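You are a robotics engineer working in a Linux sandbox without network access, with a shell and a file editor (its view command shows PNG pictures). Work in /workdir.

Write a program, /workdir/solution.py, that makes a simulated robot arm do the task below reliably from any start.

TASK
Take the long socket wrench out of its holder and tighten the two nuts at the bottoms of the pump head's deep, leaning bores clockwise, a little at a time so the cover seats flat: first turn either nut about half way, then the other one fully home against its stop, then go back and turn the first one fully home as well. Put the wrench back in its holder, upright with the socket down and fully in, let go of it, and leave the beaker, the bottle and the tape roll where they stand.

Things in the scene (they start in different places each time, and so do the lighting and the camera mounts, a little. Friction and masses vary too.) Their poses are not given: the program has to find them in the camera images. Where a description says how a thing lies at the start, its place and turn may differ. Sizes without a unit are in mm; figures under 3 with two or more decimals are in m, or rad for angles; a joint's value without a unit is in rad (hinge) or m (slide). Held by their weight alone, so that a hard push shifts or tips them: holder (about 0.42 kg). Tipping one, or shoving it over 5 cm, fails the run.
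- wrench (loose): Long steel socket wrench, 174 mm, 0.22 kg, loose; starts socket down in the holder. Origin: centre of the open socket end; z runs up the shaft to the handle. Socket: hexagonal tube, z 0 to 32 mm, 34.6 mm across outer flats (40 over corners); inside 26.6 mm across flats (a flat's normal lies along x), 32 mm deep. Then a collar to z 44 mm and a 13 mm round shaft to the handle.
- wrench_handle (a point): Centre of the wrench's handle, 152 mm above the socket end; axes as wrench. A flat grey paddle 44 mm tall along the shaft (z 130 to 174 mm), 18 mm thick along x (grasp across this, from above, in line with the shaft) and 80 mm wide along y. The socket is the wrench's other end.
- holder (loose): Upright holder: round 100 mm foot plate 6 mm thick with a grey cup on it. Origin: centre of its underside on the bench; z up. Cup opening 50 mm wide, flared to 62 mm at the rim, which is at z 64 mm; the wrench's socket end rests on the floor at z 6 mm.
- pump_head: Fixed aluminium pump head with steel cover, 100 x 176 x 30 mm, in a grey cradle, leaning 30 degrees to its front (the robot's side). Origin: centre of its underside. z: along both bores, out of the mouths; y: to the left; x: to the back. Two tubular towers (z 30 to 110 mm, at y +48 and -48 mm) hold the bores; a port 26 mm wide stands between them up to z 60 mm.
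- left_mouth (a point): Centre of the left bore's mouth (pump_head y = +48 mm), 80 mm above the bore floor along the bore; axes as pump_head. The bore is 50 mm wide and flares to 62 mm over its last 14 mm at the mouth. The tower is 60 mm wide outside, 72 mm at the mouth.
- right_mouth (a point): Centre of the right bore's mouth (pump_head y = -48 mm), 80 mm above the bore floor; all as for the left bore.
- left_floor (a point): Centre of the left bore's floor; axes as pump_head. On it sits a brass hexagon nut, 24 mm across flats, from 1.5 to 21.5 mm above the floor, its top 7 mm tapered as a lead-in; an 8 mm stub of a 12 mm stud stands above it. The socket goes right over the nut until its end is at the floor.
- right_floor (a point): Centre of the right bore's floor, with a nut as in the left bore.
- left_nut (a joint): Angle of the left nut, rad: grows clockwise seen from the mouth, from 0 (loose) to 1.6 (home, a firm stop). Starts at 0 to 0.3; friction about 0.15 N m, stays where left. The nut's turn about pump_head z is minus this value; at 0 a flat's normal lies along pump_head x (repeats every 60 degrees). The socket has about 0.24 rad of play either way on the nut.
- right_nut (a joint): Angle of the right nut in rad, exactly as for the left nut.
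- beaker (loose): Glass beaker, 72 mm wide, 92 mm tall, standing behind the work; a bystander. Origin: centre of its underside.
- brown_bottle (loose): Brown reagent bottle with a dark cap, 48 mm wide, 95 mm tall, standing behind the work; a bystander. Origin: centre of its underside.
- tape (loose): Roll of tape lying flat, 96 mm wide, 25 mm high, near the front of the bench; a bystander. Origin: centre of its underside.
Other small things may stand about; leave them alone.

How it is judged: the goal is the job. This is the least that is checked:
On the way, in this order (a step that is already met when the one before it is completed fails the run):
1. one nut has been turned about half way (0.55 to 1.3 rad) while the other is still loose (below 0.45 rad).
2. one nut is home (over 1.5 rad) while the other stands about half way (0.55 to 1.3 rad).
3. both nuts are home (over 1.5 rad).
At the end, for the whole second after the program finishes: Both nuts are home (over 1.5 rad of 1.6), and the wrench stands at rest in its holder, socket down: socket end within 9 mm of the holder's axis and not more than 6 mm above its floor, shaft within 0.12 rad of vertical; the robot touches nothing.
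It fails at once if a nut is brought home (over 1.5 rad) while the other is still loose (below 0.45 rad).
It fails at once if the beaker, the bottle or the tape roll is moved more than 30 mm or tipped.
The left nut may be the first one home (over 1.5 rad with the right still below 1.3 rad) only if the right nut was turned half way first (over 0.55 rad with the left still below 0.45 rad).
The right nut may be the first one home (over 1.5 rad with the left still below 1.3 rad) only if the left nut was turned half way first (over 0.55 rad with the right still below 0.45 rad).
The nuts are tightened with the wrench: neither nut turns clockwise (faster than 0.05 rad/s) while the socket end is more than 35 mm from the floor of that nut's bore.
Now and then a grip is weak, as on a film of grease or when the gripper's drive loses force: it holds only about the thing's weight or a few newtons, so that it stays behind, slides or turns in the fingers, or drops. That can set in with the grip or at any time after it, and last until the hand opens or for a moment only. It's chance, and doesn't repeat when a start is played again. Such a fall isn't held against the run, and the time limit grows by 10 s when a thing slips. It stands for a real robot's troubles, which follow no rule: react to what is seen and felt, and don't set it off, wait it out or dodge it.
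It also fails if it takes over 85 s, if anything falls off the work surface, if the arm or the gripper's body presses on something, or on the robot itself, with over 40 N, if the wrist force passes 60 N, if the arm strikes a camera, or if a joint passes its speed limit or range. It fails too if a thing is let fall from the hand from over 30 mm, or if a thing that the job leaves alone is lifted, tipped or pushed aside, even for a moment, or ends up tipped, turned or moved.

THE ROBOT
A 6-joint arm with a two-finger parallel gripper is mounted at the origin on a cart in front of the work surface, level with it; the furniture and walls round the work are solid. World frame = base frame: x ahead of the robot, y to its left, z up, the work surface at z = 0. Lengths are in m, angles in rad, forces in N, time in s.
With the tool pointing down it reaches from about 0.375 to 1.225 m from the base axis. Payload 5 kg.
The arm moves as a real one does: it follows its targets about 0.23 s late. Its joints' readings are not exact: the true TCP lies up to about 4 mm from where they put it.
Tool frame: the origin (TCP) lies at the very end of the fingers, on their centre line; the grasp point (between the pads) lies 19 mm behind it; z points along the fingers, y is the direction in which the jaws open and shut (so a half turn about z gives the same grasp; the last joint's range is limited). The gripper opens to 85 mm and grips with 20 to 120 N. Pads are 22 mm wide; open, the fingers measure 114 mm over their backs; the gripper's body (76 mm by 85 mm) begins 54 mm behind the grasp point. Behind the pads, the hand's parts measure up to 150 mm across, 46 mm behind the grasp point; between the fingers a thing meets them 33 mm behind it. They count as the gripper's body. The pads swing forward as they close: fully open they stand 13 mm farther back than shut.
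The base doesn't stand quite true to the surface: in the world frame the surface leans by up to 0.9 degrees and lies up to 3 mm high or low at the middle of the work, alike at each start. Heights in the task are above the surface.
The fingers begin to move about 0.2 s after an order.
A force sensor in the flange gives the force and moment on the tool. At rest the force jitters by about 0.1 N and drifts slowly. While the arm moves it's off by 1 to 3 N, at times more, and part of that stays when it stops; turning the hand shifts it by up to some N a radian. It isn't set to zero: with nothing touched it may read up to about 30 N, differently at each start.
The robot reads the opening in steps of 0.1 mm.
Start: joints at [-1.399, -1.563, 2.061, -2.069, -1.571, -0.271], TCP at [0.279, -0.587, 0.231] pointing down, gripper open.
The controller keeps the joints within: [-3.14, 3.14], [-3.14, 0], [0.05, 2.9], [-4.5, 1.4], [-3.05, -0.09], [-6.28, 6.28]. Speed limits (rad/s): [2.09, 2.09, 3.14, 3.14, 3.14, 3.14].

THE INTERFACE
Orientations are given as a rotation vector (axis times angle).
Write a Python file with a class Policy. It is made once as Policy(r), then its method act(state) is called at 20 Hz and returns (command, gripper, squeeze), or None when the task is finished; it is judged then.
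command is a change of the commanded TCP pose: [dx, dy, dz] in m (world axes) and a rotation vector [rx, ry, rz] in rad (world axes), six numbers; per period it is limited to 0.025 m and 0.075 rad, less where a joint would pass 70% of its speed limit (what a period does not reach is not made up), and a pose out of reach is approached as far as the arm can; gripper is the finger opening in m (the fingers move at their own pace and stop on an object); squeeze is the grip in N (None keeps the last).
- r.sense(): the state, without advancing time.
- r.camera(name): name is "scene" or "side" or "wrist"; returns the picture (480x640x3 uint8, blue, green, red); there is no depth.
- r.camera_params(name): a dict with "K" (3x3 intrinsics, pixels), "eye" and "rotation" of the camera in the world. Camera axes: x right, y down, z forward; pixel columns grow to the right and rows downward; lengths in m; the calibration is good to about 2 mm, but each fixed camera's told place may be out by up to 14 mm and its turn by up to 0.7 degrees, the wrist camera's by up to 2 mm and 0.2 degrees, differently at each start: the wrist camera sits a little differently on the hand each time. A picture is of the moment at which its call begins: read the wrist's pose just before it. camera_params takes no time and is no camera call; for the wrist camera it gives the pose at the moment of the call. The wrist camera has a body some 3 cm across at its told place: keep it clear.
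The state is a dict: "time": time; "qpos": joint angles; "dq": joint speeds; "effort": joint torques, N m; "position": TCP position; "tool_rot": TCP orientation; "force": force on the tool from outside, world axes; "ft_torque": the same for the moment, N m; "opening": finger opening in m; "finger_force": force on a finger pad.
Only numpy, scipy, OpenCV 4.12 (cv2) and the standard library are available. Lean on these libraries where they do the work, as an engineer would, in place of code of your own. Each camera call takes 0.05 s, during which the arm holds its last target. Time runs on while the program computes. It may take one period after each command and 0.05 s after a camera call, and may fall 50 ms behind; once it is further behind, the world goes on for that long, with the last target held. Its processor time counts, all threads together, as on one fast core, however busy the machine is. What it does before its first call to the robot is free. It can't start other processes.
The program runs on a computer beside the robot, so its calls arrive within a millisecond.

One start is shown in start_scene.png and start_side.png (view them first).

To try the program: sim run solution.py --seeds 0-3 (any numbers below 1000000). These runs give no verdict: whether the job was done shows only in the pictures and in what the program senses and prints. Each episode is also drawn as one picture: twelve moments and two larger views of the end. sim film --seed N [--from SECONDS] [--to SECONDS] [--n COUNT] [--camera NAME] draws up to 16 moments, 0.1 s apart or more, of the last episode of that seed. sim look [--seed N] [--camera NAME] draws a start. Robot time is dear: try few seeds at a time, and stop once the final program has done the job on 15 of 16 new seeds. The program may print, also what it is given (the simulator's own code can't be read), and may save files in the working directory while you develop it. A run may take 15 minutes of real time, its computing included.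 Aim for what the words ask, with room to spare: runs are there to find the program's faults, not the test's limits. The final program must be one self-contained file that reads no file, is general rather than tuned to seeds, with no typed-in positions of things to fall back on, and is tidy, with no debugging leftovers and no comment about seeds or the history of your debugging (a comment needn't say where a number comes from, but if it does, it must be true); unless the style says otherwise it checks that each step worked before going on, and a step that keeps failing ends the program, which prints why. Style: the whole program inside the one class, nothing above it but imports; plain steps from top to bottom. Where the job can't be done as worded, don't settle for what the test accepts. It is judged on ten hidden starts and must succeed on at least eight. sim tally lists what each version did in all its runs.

View /workdir/start_scene.png

View /workdir/start_side.png

```bash
cd /workdir; ls -la; sim --help; sim run --help; sim look --help; sim film --help; nproc; python3 -V
```

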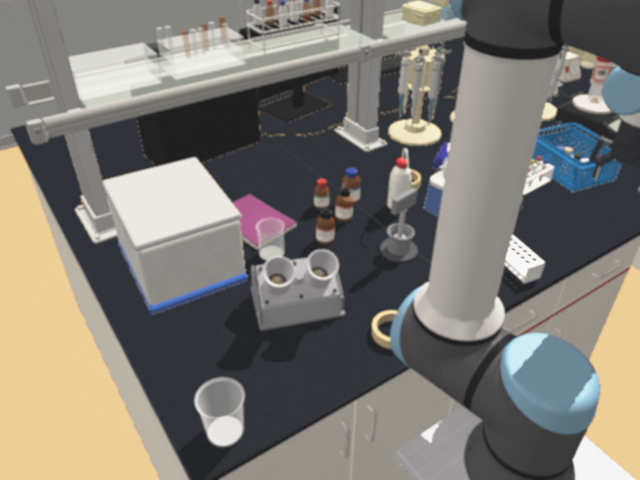

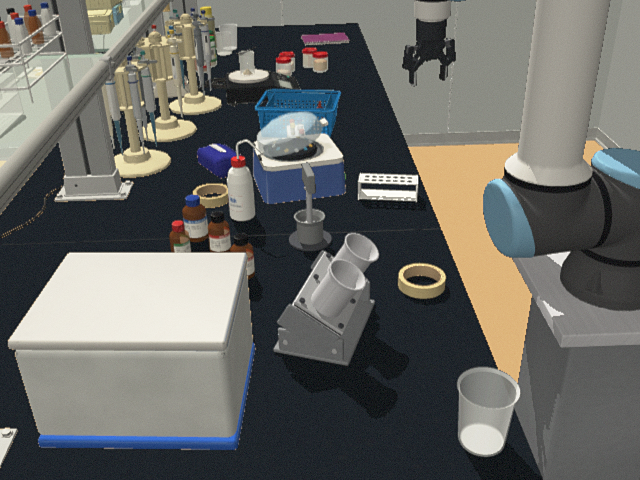

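```text
total 932
drwxr-xr-x  3 agent agent   4096 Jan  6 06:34 .
drwxr-xr-x 23 root  root    4096 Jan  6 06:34 ..
drwxr-xr-x  2 agent agent   4096 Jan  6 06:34 pics
-rw-r--r--  1 agent agent 391416 Jan  1  1970 start_scene.png
-rw-r--r--  1 agent agent 545107 Jan  1  1970 start_side.png
usage: sim [-h] {run,look,film,tally} ...

positional arguments:
  {run,look,film,tally}

options:
  -h, --help            show this help message and exit
usage: sim run [-h] [--seeds SEEDS] [--film] program

positional arguments:
  program

options:
  -h, --help     show this help message and exit
  --seeds SEEDS
  --film
usage: sim look [-h] [--seed SEED] [--camera CAMERA]

options:
  -h, --help       show this help message and exit
  --seed SEED
  --camera CAMERA
usage: sim film [-h] [--seed SEED] [--from START] [--to STOP] [--n N]
                [--camera CAMERA]

options:
  -h, --help       show this help message and exit
  --seed SEED
  --from START
  --to STOP
  --n N
  --camera CAMERA
4
Python 3.13.15
```

```bash
cd /workdir; for s in 1 2 3 4 5 6; do sim look --seed $s; done; sim look --seed 1 --camera wrist; ls pics; sim tally; python3 -c "import matplotlib; print('mpl')"; pip list 2>/dev/null
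```

```text
picture: /workdir/pics/look_1.png
picture: /workdir/pics/look_2.png
picture: /workdir/pics/look_3.png
picture: /workdir/pics/look_4.png
picture: /workdir/pics/look_5.png
picture: /workdir/pics/look_6.png
picture: /workdir/pics/look_7.png
look_1.png
look_2.png
look_3.png
look_4.png
look_5.png
look_6.png
look_7.png
no runs yet
Traceback (most recent call last):
  File "<string>", line 1, in <module>
    import matplotlib; print('mpl')
    ^^^^^^^^^^^^^^^^^
ModuleNotFoundError: No module named 'matplotlib'
```

```bash
cd /workdir; python3 -c "
import cv2,numpy as np
I=[cv2.imread(f'pics/look_{i}.png') for i in range(1,8)]
print([i.shape for i in I])
cv2.imwrite('m.png',np.vstack([np.hstack(I[0:3]),np.hstack(I[3:6])]))"
```

View /workdir/m.png

View /workdir/pics/look_7.png

```text
[(480, 640, 3), (480, 640, 3), (480, 640, 3), (480, 640, 3), (480, 640, 3), (480, 640, 3), (480, 640, 3)]
```

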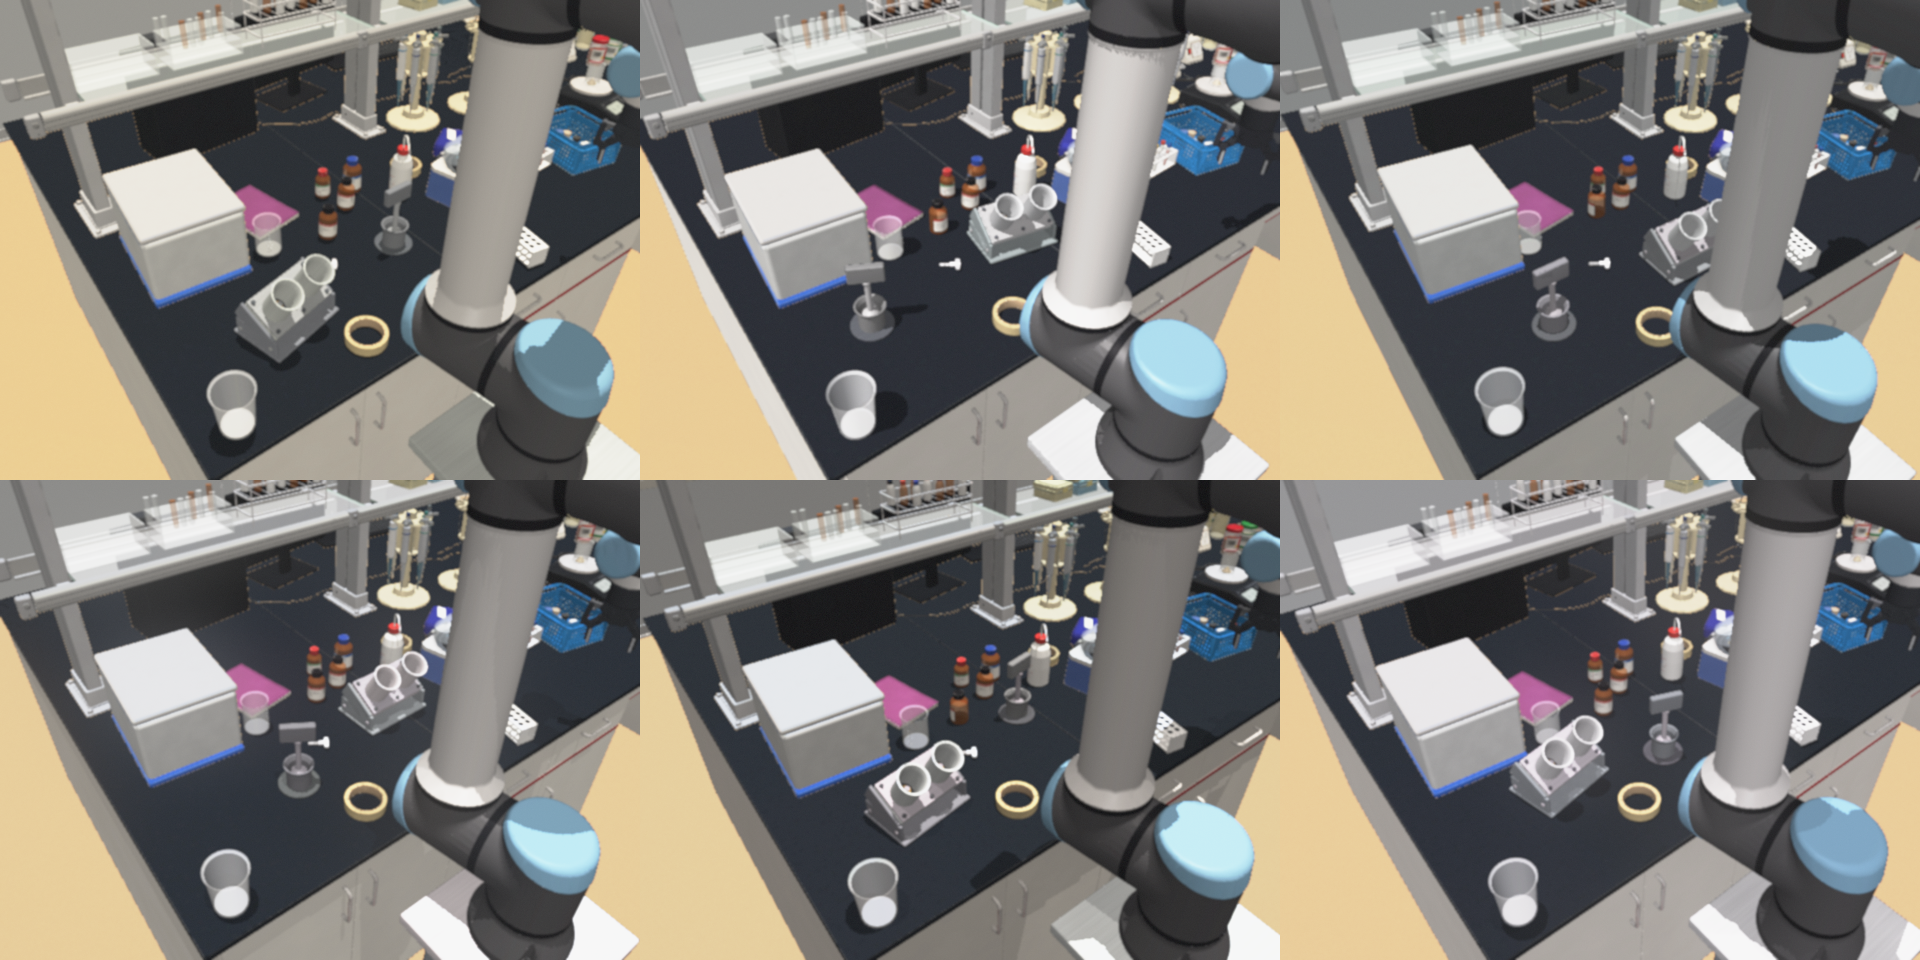

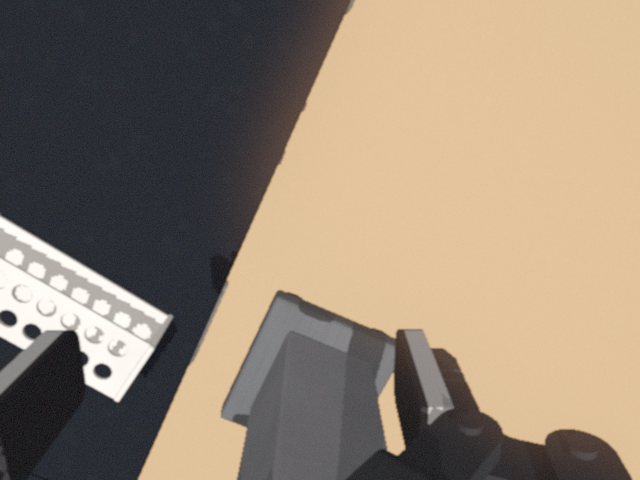

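```bash
cd /workdir; mkdir -p d; cat > p0.py <<'E'
import numpy as np, cv2
from scipy.spatial.transform import Rotation as Ro
np.set_printoptions(precision=4,suppress=True)
class Policy:
    def __init__(s,r):
        s.r=r
        st=r.sense(); print(st)
        R=Ro.from_rotvec(st['tool_rot']).as_matrix(); print(R)
        for n in ['scene','side','wrist']:
            c=r.camera_params(n); print(n,c)
        Rc=np.array(c['rotation']); 
        if Rc.shape==(3,): Rc=Ro.from_rotvec(Rc).as_matrix()
        print(R.T@Rc, R.T@(c['eye']-st['position']))
    def act(s,st): return None
E
sim run p0.py --seeds 1
```

```text
seed 1: ran (1.3 s)
  peaks (forces smoothed over 0.04 s; joint_speed as a share of its limit): {'wrist_N': 0.02, 'joint_speed': 0.0}
  printed:
    {'time': 0.0, 'qpos': array([-1.399 , -1.5633,  2.0612, -2.0688, -1.5708, -0.271 ]), 'dq': array([-0.0004,  0.0003, -0.0015,  0.    ,  0.0017,  0.0015]), 'effort': array([ -0.5392, -41.9185, -41.6389,  -4.1328,  -0.0131,   0.0047]), 'position': array([ 0.2785, -0.5873,  0.2313]), 'tool_rot': array([ 2.655 , -1.6794,  0.0001]), 'force': array([ 1.4327, -9.2857, -4.1923]), 'ft_torque': array([0.0265, 0.006 , 0.0028]), 'finger_force': 0.0, 'opening': 0.08544500000000001}
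    [[ 0.4285 -0.9036  0.    ]
     [-0.9036 -0.4285 -0.0001]
     [ 0.0001  0.     -1.    ]]
    scene {'K': array([[567.4179,   0.    , 325.0255],
           [  0.    , 567.4179, 236.8451],
           [  0.    ,   0.    ,   1.    ]]), 'eye': array([-0.2421,  0.6168,  0.9468]), 'rotation': array([-1.1419,  2.241 , -1.0589])}
    side {'K': array([[683.2375,   0.    , 311.4733],
           [  0.    , 683.2375, 241.2999],
           [  0.    ,   0.    ,   1.    ]]), 'eye': array([0.631 , 1.1583, 0.7796]), 'rotation': array([-0.0779, -2.7039,  1.5665])}
    wrist {'K': array([[530.8727,   0.    , 322.0746],
           [  0.    , 530.8727, 233.4074],
           [  0.    ,   0.    ,   1.    ]]), 'eye': array([ 0.291 , -0.6637,  0.3745]), 'rotation': array([ 0.6688, -2.9701, -0.4431])}
    [[ 0.0002 -0.9564 -0.292 ]
     [ 1.      0.0001  0.0003]
     [-0.0002 -0.292   0.9564]] [ 0.0744  0.0215 -0.1432]
1 run
```

```bash
cd /workdir; cat > g.py <<'E'
import numpy as np
from scipy.spatial.transform import Rotation as Ro
np.set_printoptions(precision=4,suppress=True)
def bp(u,v,z,K=(567.4,325,236.8),eye=np.array([-0.2421,0.6168,0.9468]),rv=[-1.1419,2.241,-1.0589]):
    d=Ro.from_rotvec(rv).apply([(u-K[1])/K[0],(v-K[2])/K[0],1]); return eye+d*(z-eye[2])/d[2]
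for n,u,v,z in [('holder',394,243,0),('holder',232,324,0),('mouth',288,294,.13),('mouth',318,268,.13),('mouth',370,207,.13),('mouth',403,197,.13),('tape',366,335,.01),('beaker',268,248,0),('bottle',327,235,0),('cup',235,425,0),('box',245,208,.16),('post',100,225,0),('wash',402,195,0)]: print(n,bp(u,v,z))
def fk(q):
    d=[.1807,0,0,.17415,.11985,.11655];a=[0,-.6127,-.57155,0,0,0];al=[np.pi/2,0,0,np.pi/2,-np.pi/2,0]
    T=np.diag([-1.,-1,1,1])
    for i in range(6):
        c,s,ca,sa=np.cos(q[i]),np.sin(q[i]),np.cos(al[i]),np.sin(al[i])
        T=T@np.array([[c,-s*ca,s*sa,a[i]*c],[s,c*ca,-c*sa,a[i]*s],[0,sa,ca,d[i]],[0,0,0,1]])
    return T
print(fk([-1.399 , -1.5633,  2.0612, -2.0688, -1.5708, -0.271 ]))
E
python3 g.py
```

```text
holder [ 0.5949 -0.1806  0.    ]
holder [ 0.5954  0.2968 -0.    ]
mouth [0.4851 0.2092 0.13  ]
mouth [0.5135 0.1146 0.13  ]
mouth [ 0.62   -0.1151  0.13  ]
mouth [ 0.6036 -0.2078  0.13  ]
tape [0.3853 0.0813 0.01  ]
beaker [0.7751 0.0947 0.    ]
bottle [ 0.7271 -0.0599  0.    ]
cup [0.3646 0.4142 0.    ]
box [0.7628 0.1504 0.16  ]
post [ 1.1386  0.4166 -0.    ]
wash [ 0.7476 -0.3435  0.    ]
[[-0.9036 -0.4285  0.      0.2787]
 [-0.4285  0.9036 -0.0001 -0.5876]
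 [ 0.     -0.0001 -1.      0.4039]
 [ 0.      0.      0.      1.    ]]
```

```bash
cd /workdir; cat > p1.py <<'E'
import numpy as np, cv2, pickle, time
from scipy.spatial.transform import Rotation as Ro
np.set_printoptions(precision=4,suppress=True)
def down(yaw): return Ro.from_euler('z',yaw)*Ro.from_euler('x',np.pi)
class Policy:
    def __init__(s,r):
        s.r=r; s.st=r.sense(); s.p=s.st['position'].copy(); s.R=Ro.from_rotvec(s.st['tool_rot']); s.g=s.job(); s.shots=[]; s.log=[]
    def act(s,st):
        s.st=st; s.log.append((st,s.p.copy(),s.R.as_rotvec())); return next(s.g,None)
    def move(s,p,R,T):
        p0,R0=s.p.copy(),s.R; w=(R*R0.inv()).as_rotvec(); n=int(T*20)
        for i in range(1,n+1):
            t=i/n; u=t*t*(3-2*t); pn=p0+(np.array(p)-p0)*u; Rn=Ro.from_rotvec(w*u)*R0
            c=np.r_[pn-s.p,(Rn*s.R.inv()).as_rotvec()]; s.p,s.R=pn,Rn
            yield c,0.085,None
    def wait(s,T):
        for i in range(int(T*20)): yield np.zeros(6),0.085,None
    def shot(s):
        c=s.r.camera_params('wrist'); st=s.r.sense(); s.shots.append((c,s.r.camera('wrist'),st)); print(st['time'],st['position']-s.p,st['qpos'],st['force'])
    def job(s):
        yield from s.move([0.40,-0.45,0.42],down(-1.5),1.2)
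        yield from s.move([0.50,0.05,0.55],down(-np.pi),2.4)
        yield from s.wait(0.6); s.shot()
        pickle.dump((s.shots,s.log),open('d/s_%d.pkl'%int(time.time()*1000+np.random.randint(99)),'wb'))
E
sim run p1.py --seeds 1-6; ls d; python3 -c "
import cv2,numpy as np,glob,pickle
I=[pickle.load(open(f,'rb'))[0][0][1] for f in sorted(glob.glob('d/s_*'))]
cv2.imwrite('m.png',np.vstack([np.hstack(I[0:3]),np.hstack(I[3:6])]))"
```

View /workdir/m.png

```text
seed 1: ran (5.55 s)
  peaks (forces smoothed over 0.04 s; joint_speed as a share of its limit): {'wrist_N': 1.12, 'joint_speed': 0.51}
  printed:
    4.2 [-0.     -0.0001 -0.    ] [-0.2541 -1.9263  1.7782 -1.4227 -1.5708  2.8871] [-7.8462 -5.8683 -4.3542]
seed 2: ran (5.55 s)
  peaks (forces smoothed over 0.04 s; joint_speed as a share of its limit): {'wrist_N': 1.12, 'joint_speed': 0.51}
  printed:
    4.2 [-0.     -0.0001 -0.    ] [-0.2541 -1.9263  1.7782 -1.4227 -1.5708  2.8871] [ -3.9727  -4.3702 -13.7833]
seed 3: ran (5.55 s)
  peaks (forces smoothed over 0.04 s; joint_speed as a share of its limit): {'wrist_N': 1.12, 'joint_speed': 0.51}
  printed:
    4.2 [-0.     -0.0001 -0.    ] [-0.2541 -1.9263  1.7782 -1.4227 -1.5708  2.8871] [ 4.1851 -3.1614  0.2964]
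seed 4: ran (5.55 s)
  peaks (forces smoothed over 0.04 s; joint_speed as a share of its limit): {'wrist_N': 1.11, 'joint_speed': 0.51}
  printed:
    4.2 [-0.     -0.0001 -0.    ] [-0.2541 -1.9263  1.7782 -1.4227 -1.5708  2.8871] [-8.4575  5.5596 -3.4468]
seed 5: ran (5.55 s)
  peaks (forces smoothed over 0.04 s; joint_speed as a share of its limit): {'wrist_N': 1.12, 'joint_speed': 0.51}
  printed:
    4.2 [-0.     -0.0001 -0.    ] [-0.2541 -1.9263  1.7782 -1.4227 -1.5708  2.8871] [  6.605  -15.5672  -2.1106]
seed 6: ran (5.55 s)
  peaks (forces smoothed over 0.04 s; joint_speed as a share of its limit): {'wrist_N': 1.13, 'joint_speed': 0.51}
  printed:
    4.2 [-0.     -0.0001 -0.    ] [-0.2541 -1.9263  1.7782 -1.4227 -1.5708  2.8871] [-3.4749  4.5544  1.2943]
seed 1 drawn, picture: /workdir/pics/film_7_1.png
seed 2 drawn, picture: /workdir/pics/film_7_2.png
seed 3 drawn, picture: /workdir/pics/film_7_3.png
seed 4 drawn, picture: /workdir/pics/film_7_4.png
seed 5 drawn, picture: /workdir/pics/film_7_5.png
seed 6 drawn, picture: /workdir/pics/film_7_6.png
6 run
s_1799217370779.pkl
s_1799217370865.pkl
s_1799217371623.pkl
s_1799217371685.pkl
s_1799217380123.pkl
s_1799217380525.pkl
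```

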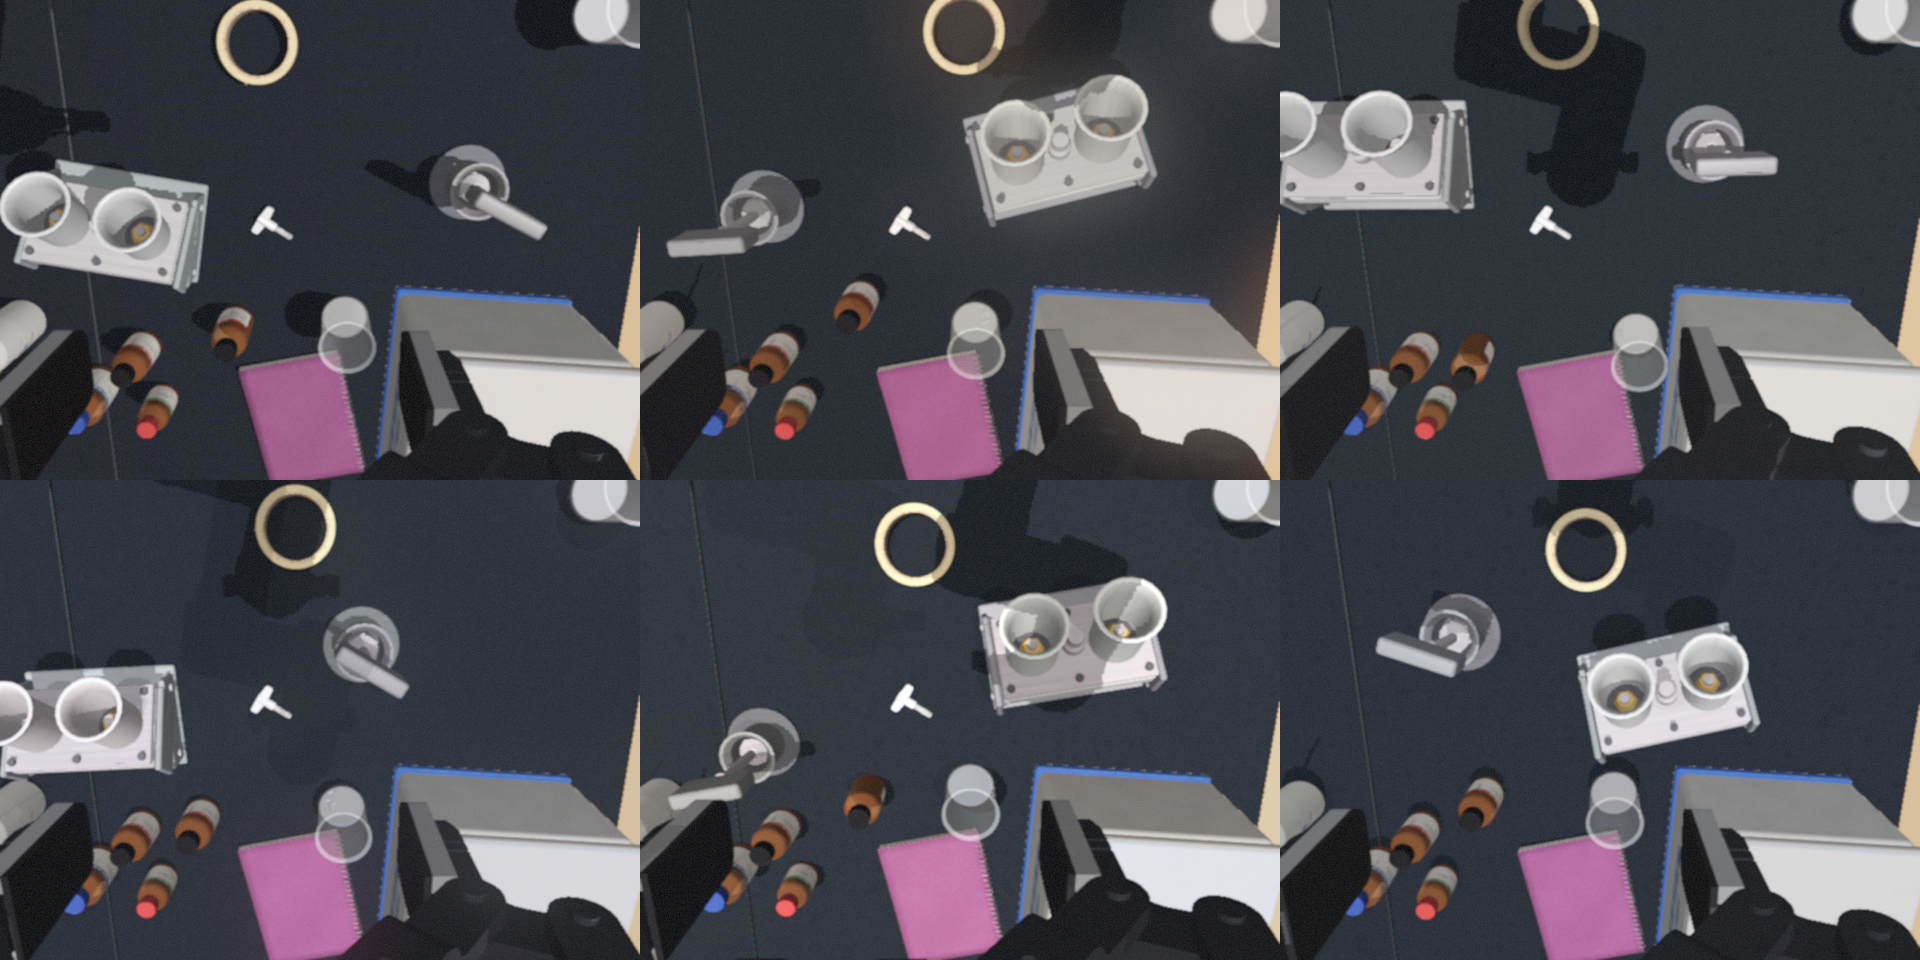

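```bash
cd /workdir; cat > v.py <<'E'
import numpy as np, cv2, pickle, glob, time
from scipy.spatial.transform import Rotation as Ro
from scipy.optimize import least_squares
from scipy.ndimage import map_coordinates
np.set_printoptions(precision=4,suppress=True,linewidth=160)
def pose(p=(0,0,0),R=None):
    T=np.eye(4); T[:3,3]=p
    if R is not None: T[:3,:3]=R.as_matrix()
    return T
def mkview(c,img,st):
    g=cv2.GaussianBlur(np.log(cv2.cvtColor(img,cv2.COLOR_BGR2GRAY).astype(np.float32)+30),(0,0),0.8)
    return dict(K=c['K'],cam=pose(c['eye'],Ro.from_rotvec(c['rotation'])),tool=pose(st['position'],Ro.from_rotvec(st['tool_rot'])),img=img,gx=cv2.Sobel(g,-1,1,0)/8,gy=cv2.Sobel(g,-1,0,1)/8)
def apply(T,P): return P@T[:3,:3].T+T[:3,3]
def project(v,P):
    q=(P-v['cam'][:3,3])@v['cam'][:3,:3]
    return q[...,:2]/q[...,2:]*v['K'][0,0]+v['K'][:2,2]
def circle(c,r,n):
    a=np.arange(n)*2*np.pi/n
    return np.c_[c[0]+r*np.cos(a),c[1]+r*np.sin(a),np.full(n,c[2]),-np.sin(a),np.cos(a),0*a]
def line(a,b,n):
    a,b=np.array(a,float),np.array(b,float); t=(np.arange(n)+.5)[:,None]/n
    return np.c_[a+t*(b-a),np.tile((b-a)/np.linalg.norm(b-a),(n,1))]
def search(v,model,xs,ys,z,rots):
    G=np.stack(np.meshgrid(xs,ys,[z]),-1).reshape(-1,1,3)
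    mag=np.hypot(v['gx'],v['gy'])+0.015
    c2=cv2.GaussianBlur((v['gx']**2-v['gy']**2)/mag**2,(0,0),1.2); s2=cv2.GaussianBlur(2*v['gx']*v['gy']/mag**2,(0,0),1.2)
    best=(-9,None)
    for R in rots:
        P=R.apply(model[:,:3]); t=R.apply(model[:,3:])
        mid=G.mean(0); d=project(v,mid+P+1e-3*t)-project(v,mid+P); a=2*np.arctan2(d[:,1],d[:,0])
        uv=project(v,G+P).astype(np.float32)
        s=-(cv2.remap(c2,uv,None,cv2.INTER_NEAREST)@np.cos(a)+cv2.remap(s2,uv,None,cv2.INTER_NEAREST)@np.sin(a))/len(P)
        i=s.argmax()
        if s[i]>best[0]: best=(s[i],pose(G[i,0],R))
    return best
def draw(v,T,model,img,sc=1,col=(0,0,255)):
    for u in project(v,apply(T,model[:,:3])): cv2.circle(img,tuple(int(x) for x in np.round(((u+.5)*sc-.5)*16)),12,col,-1,cv2.LINE_AA,4)
mouths=np.vstack([circle((0,y,0),.0335,24) for y in(.048,-.048)])
holder=np.vstack([circle((0,0,.006),.05,28),circle((0,0,.064),.0325,20)])
def rect(x,y,z,nx,ny): return np.vstack([line((x,-y,z),(x,y,z),ny),line((x,y,z),(-x,y,z),nx),line((-x,y,z),(-x,-y,z),ny),line((-x,-y,z),(x,-y,z),nx)])
top=rect(.009,.04,0,5,14)
def coarse(v):
    xs,ys=np.arange(.40,.74,.005),np.arange(-.36,.38,.005)
    sp,Tp=search(v,mouths,xs,ys,.135,[Ro.from_euler('ZY',[y,-30],degrees=True) for y in range(-40,41,8)])
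    sh,Th=search(v,holder,np.arange(.40,.76,.003),np.arange(-.36,.38,.003),0,[Ro.identity()])
    d=np.arange(-.012,.0121,.002)
    sw,Tw=search(v,top,Th[0,3]+d,Th[1,3]+d,.18,[Ro.from_euler('z',y,degrees=True) for y in range(-90,90,3)])
    return sp,Tp,sh,Th,sw,Tw
if __name__=='__main__':
    I=[]
    for f in sorted(glob.glob('d/s_*')):
        v=mkview(*pickle.load(open(f,'rb'))[0][0]); t=time.time()
        sp,Tp,sh,Th,sw,Tw=coarse(v); print(time.time()-t,sp,Tp[:3,3],np.degrees(np.arctan2(Tp[1,0],Tp[0,0])),sh,Th[:3,3],sw,Tw[:3,3],np.degrees(np.arctan2(Tw[1,0],Tw[0,0])))
        im=v['img'].copy(); draw(v,Tp,mouths,im); draw(v,Th,holder,im); draw(v,Tw,top,im); I.append(im)
    cv2.imwrite('m.png',np.vstack([np.hstack(I[0:3]),np.hstack(I[3:6])]))
E
OMP_NUM_THREADS=1 python3 v.py
```

View /workdir/m.png

```text
0.40117812156677246 0.5495017214826259 [ 0.57  -0.19   0.135] -8.000000000000002 0.5195463675232591 [0.565 0.264 0.   ] 0.6179164557914967 [0.565 0.26  0.18 ] -27.0
0.2975029945373535 0.5113401346374603 [0.47  0.175 0.135] 16.0 0.46450990074740073 [ 0.598 -0.189  0.   ] 0.6422042290329353 [ 0.596 -0.191  0.18 ] 3.0000000000000004
0.2573268413543701 0.45253169538121574 [ 0.475 -0.21   0.135] 0.0 0.5210490444909296 [0.517 0.204 0.   ] 0.6262513540409897 [0.515 0.202 0.18 ] 3.0000000000000004
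0.274716854095459 0.44499623620994216 [ 0.59  -0.235  0.135] 0.0 0.6790488962739399 [0.4   0.039 0.   ] 0.12135681919772273 [0.396 0.029 0.18 ] 84.0
0.26953697204589844 0.5606332686440668 [0.49  0.195 0.135] 8.000000000000002 0.6808273503160714 [0.418 0.012 0.   ] 0.13505770104401937 [0.42 0.   0.18] 72.0
0.2704653739929199 0.49790910845915043 [0.55  0.14  0.135] 16.0 0.7490019848031096 [0.424 0.051 0.   ] 0.12014890723044355 [0.412 0.039 0.18 ] 15.000000000000002
```

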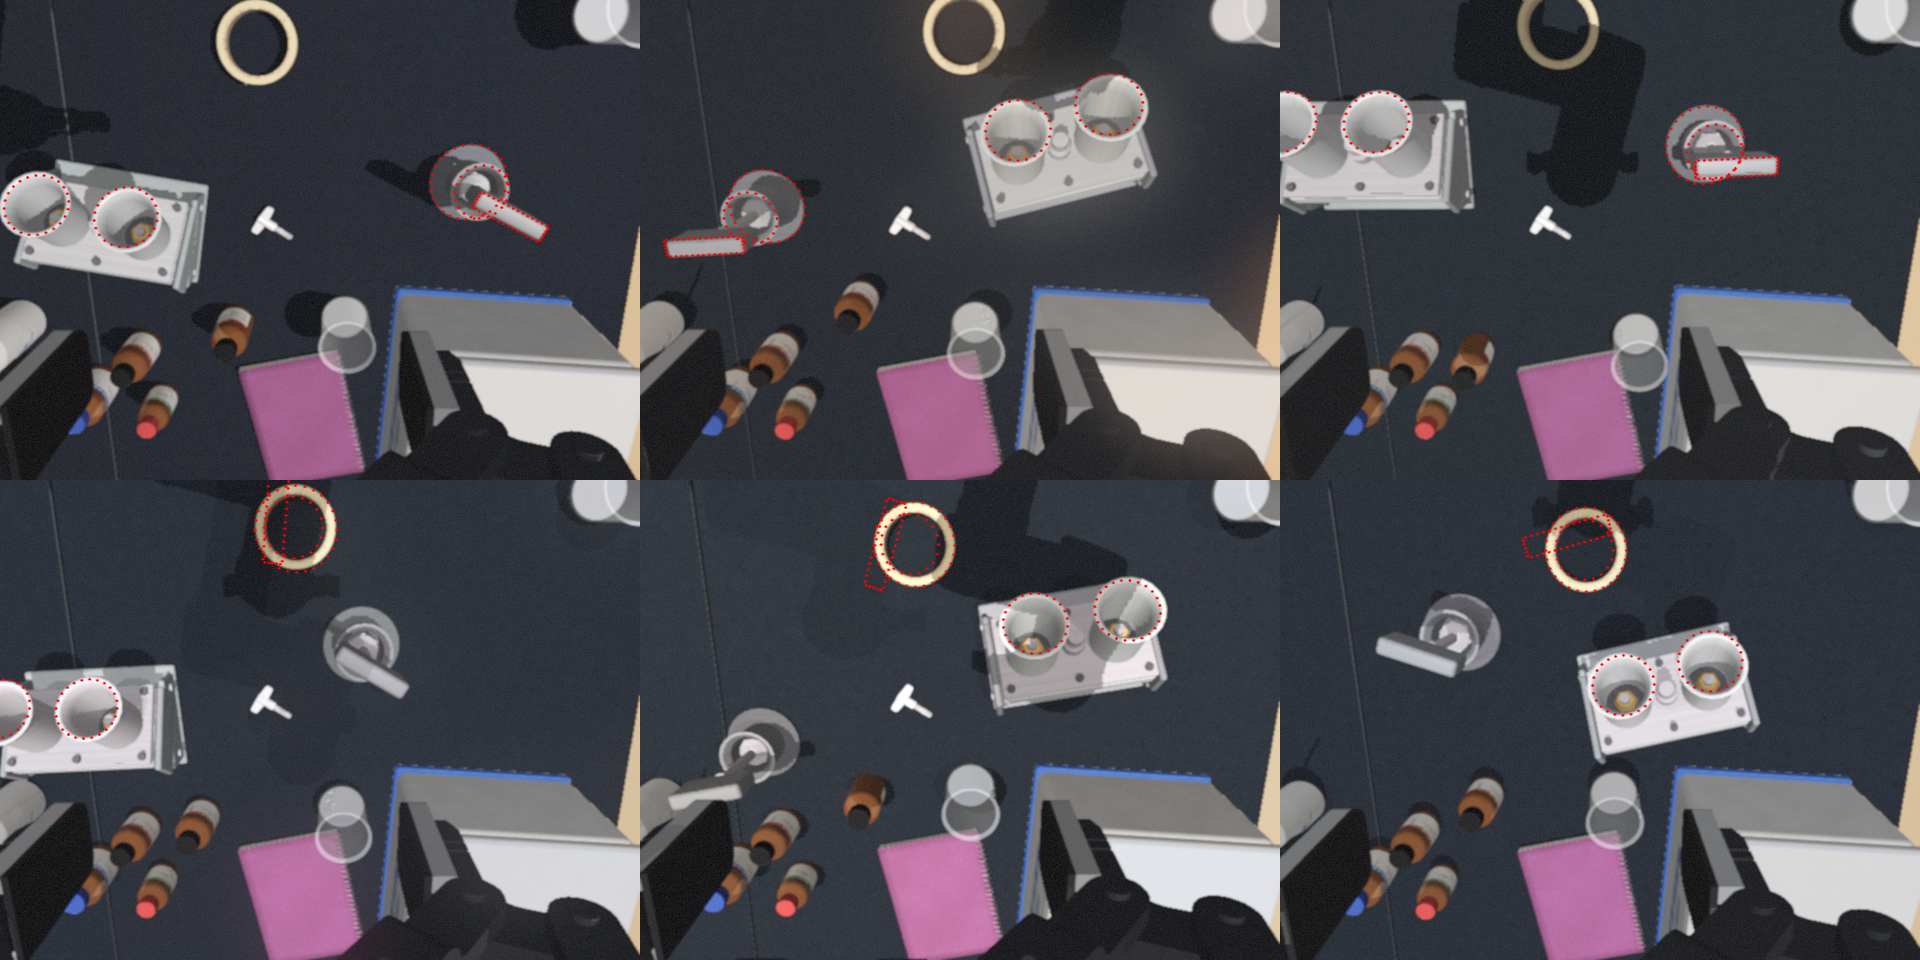

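```bash
cd /workdir; python3 - <<'E'
s=open('v.py').read()
s=s.replace("    best=(-9,None)\n","    S=[]\n").replace("""        i=s.argmax()
        if s[i]>best[0]: best=(s[i],pose(G[i,0],R))
    return best""","""        S.append(s)
    S=np.array(S); s=S.max(0); out=[]
    for _ in range(n):
        i=s.argmax(); out.append((s[i],pose(G[i,0],rots[S[:,i].argmax()]))); s[np.linalg.norm(G-G[i],axis=2)[:,0]<.04]=-9
    return out""").replace("z,rots):","z,rots,n=1):")
a=s.index("def coarse"); b=s.index("if __name__")
s=s[:a]+'''def coarse(v):
    xs,ys=np.arange(.40,.74,.005),np.arange(-.36,.38,.005)
    sp,Tp=search(v,mouths,xs,ys,.145,[Ro.from_euler('ZY',[y,-30],degrees=True) for y in range(-40,41,8)])[0]
    out=[]
    for sh,Th in search(v,holder,np.arange(.40,.76,.003),np.arange(-.36,.38,.003),0,[Ro.identity()],4):
        d=np.arange(-.012,.0121,.002)
        sw,Tw=search(v,top,Th[0,3]+d,Th[1,3]+d,.18,[Ro.from_euler('z',y,degrees=True) for y in range(-90,90,3)])[0]
        out.append((sh,Th,sw,Tw))
    print([(round(o[0],2),round(o[2],2)) for o in out])
    return (sp,Tp)+max(out,key=lambda o:o[0]*o[2])
'''+s[b:]
open('v.py','w').write(s)
E
OMP_NUM_THREADS=1 python3 v.py
cat > p2b.py <<'E'
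def down(yaw): return Ro.from_euler('z',yaw)*Ro.from_euler('x',np.pi)
class Policy:
    def __init__(s,r):
        s.r=r; s.st=r.sense(); s.p=s.st['position'].copy(); s.R=Ro.from_rotvec(s.st['tool_rot']); s.g=s.job(); s.shots=[]; s.log=[]; s.o=.085
    def act(s,st):
        s.st=st; s.log.append((st,s.p.copy(),s.R.as_rotvec())); return next(s.g,None)
    def move(s,T,D):
        p,R=T[:3,3],Ro.from_matrix(T[:3,:3])
        p0,R0=s.p.copy(),s.R; w=(R*R0.inv()).as_rotvec(); n=int(D*20)
        for i in range(1,n+1):
            t=i/n; u=t*t*(3-2*t); pn=p0+(np.array(p)-p0)*u; Rn=Ro.from_rotvec(w*u)*R0
            c=np.r_[pn-s.p,(Rn*s.R.inv()).as_rotvec()]; s.p,s.R=pn,Rn
            yield c,s.o,100
    def wait(s,T):
        for i in range(int(T*20)): yield np.zeros(6),s.o,100
    def shot(s):
        c=s.r.camera_params('wrist'); st=s.r.sense(); s.shots.append((c,s.r.camera('wrist'),st)); print(st['time'],st['position']-s.p,st['qpos'],st['force'],st['ft_torque'],st['opening'],st['finger_force']); return mkview(*s.shots[-1])
    def job(s):
        yield from s.move(pose([0.40,-0.42,0.45],down(-1.6)),1.1)
        yield from s.move(pose([0.50,-0.02,0.60],down(-np.pi)),2)
        yield from s.wait(0.6); v=s.shot()
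        sp,Tp,sh,Th,sw,Tw=coarse(v); print(sp,sh,sw,Tp,Tw)
        TC=np.linalg.inv(v['tool'])@v['cam']
        for y,roll in((.048,-40),(0,0),(-.048,40)):
            cam=Tp@pose([0,y,.25],Ro.from_euler('ZXX',[90+roll,180,-5],degrees=True))
            yield from s.move(cam@np.linalg.inv(TC),1.6 if y>0 else 1.0)
            yield from s.wait(0.6); s.shot()
        yaw=np.arctan2(Tw[1,0],Tw[0,0]); yaw+= np.pi/2 if yaw>0 else -np.pi/2
        p=Tw[:3,3]
        yield from s.move(pose(p+[0,0,.12],down(yaw)),2.2)
        yield from s.wait(0.6); s.shot()
        yield from s.move(pose(p+[0,0,.04],down(yaw)),.8)
        yield from s.wait(0.6); s.shot()
        yield from s.move(pose(p+[0,0,-.038],down(yaw)),1)
        yield from s.wait(0.6); s.shot()
        s.o=0
        yield from s.wait(1.5); s.shot()
        yield from s.move(pose(p+[0,0,.13],down(yaw)),1.2)
        yield from s.wait(0.6); s.shot()
        yield from s.move(Tp@pose([0,.048,.133+.03],Ro.from_euler('ZX',[200,180],degrees=True)),2.5)
        yield from s.wait(0.6); s.shot()
        pickle.dump((s.shots,s.log),open('d/c_%d.pkl'%int(time.time()*1000+np.random.randint(99)),'wb'))
E
(sed '/^if __name__/,$d' v.py; cat p2b.py) > p2.py
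python3 - <<'E'
exec(open('/workdir/v.py').read().split("if __name__")[0])
Tp=pose([.5,0,.145],Ro.from_euler('ZY',[0,-30],degrees=True))
v=mkview(*pickle.load(open(sorted(glob.glob('/workdir/d/s_*'))[0],'rb'))[0][0]);TC=np.linalg.inv(v['tool'])@v['cam'];print(v['cam'])
cam=Tp@pose([0,0,.25],Ro.from_euler('ZXX'[:2],[90,175],degrees=True));print(cam,cam@np.linalg.inv(TC)); v['cam']=cam; print(project(v,Tp[:3,3]))
E
```

```text
[(np.float64(0.52), np.float64(0.62)), (np.float64(0.42), np.float64(0.15)), (np.float64(0.24), np.float64(0.31)), (np.float64(0.23), np.float64(0.01))]
0.7042875289916992 0.5616573238946408 [ 0.565 -0.185  0.145] -8.000000000000002 0.5195463675232591 [0.565 0.264 0.   ] 0.6179164557914967 [0.565 0.26  0.18 ] -27.0
[(np.float64(0.46), np.float64(0.64)), (np.float64(0.26), np.float64(0.24)), (np.float64(0.25), np.float64(0.16)), (np.float64(0.25), np.float64(0.19))]
0.545708417892456 0.555920851086463 [0.47  0.175 0.145] 16.0 0.46450990074740073 [ 0.598 -0.189  0.   ] 0.6422042290329353 [ 0.596 -0.191  0.18 ] 3.0000000000000004
[(np.float64(0.52), np.float64(0.63)), (np.float64(0.26), np.float64(0.2)), (np.float64(0.24), np.float64(0.13)), (np.float64(0.2), np.float64(0.15))]
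0.6115298271179199 0.44645113772339434 [ 0.475 -0.205  0.145] 0.0 0.5210490444909296 [0.517 0.204 0.   ] 0.6262513540409897 [0.515 0.202 0.18 ] 3.0000000000000004
[(np.float64(0.68), np.float64(0.12)), (np.float64(0.52), np.float64(0.59)), (np.float64(0.25), np.float64(0.25)), (np.float64(0.2), np.float64(0.23))]
0.565955638885498 0.41042723809326054 [ 0.59  -0.23   0.145] 0.0 0.5173126630808206 [0.541 0.123 0.   ] 0.5907368674995147 [0.541 0.121 0.18 ] -29.999999999999996
[(np.float64(0.68), np.float64(0.14)), (np.float64(0.47), np.float64(0.54)), (np.float64(0.35), np.float64(0.28)), (np.float64(0.32), np.float64(0.19))]
0.6965093612670898 0.5022629824466177 [0.49  0.19  0.145] 8.000000000000002 0.4672283490649278 [ 0.679 -0.201  0.   ] 0.5387959628231316 [ 0.675 -0.201  0.18 ] 12.0
[(np.float64(0.75), np.float64(0.12)), (np.float64(0.43), np.float64(0.67)), (np.float64(0.4), np.float64(0.22)), (np.float64(0.37), np.float64(0.26))]
0.49655580520629883 0.5511226744805348 [0.55  0.14  0.145] 16.0 0.4347522829077699 [ 0.526 -0.108  0.   ] 0.6740005529496962 [ 0.524 -0.11   0.18 ] -18.0
[[-0.0006  0.9564  0.292   0.4256]
 [ 1.      0.0005  0.0004  0.0713]
 [ 0.0002  0.292  -0.9564  0.6931]
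 [ 0.      0.      0.      1.    ]]
[[ 0.      0.8192  0.5736  0.375 ]
 [ 1.     -0.     -0.      0.    ]
 [ 0.      0.5736 -0.8192  0.3615]
 [ 0.      0.      0.      1.    ]] [[-0.9509  0.0002  0.3094  0.49  ]
 [ 0.0002  1.     -0.0002 -0.0215]
 [-0.3094 -0.0001 -0.9509  0.2484]
 [ 0.      0.      0.      1.    ]]
[322.0746 186.962 ]
```

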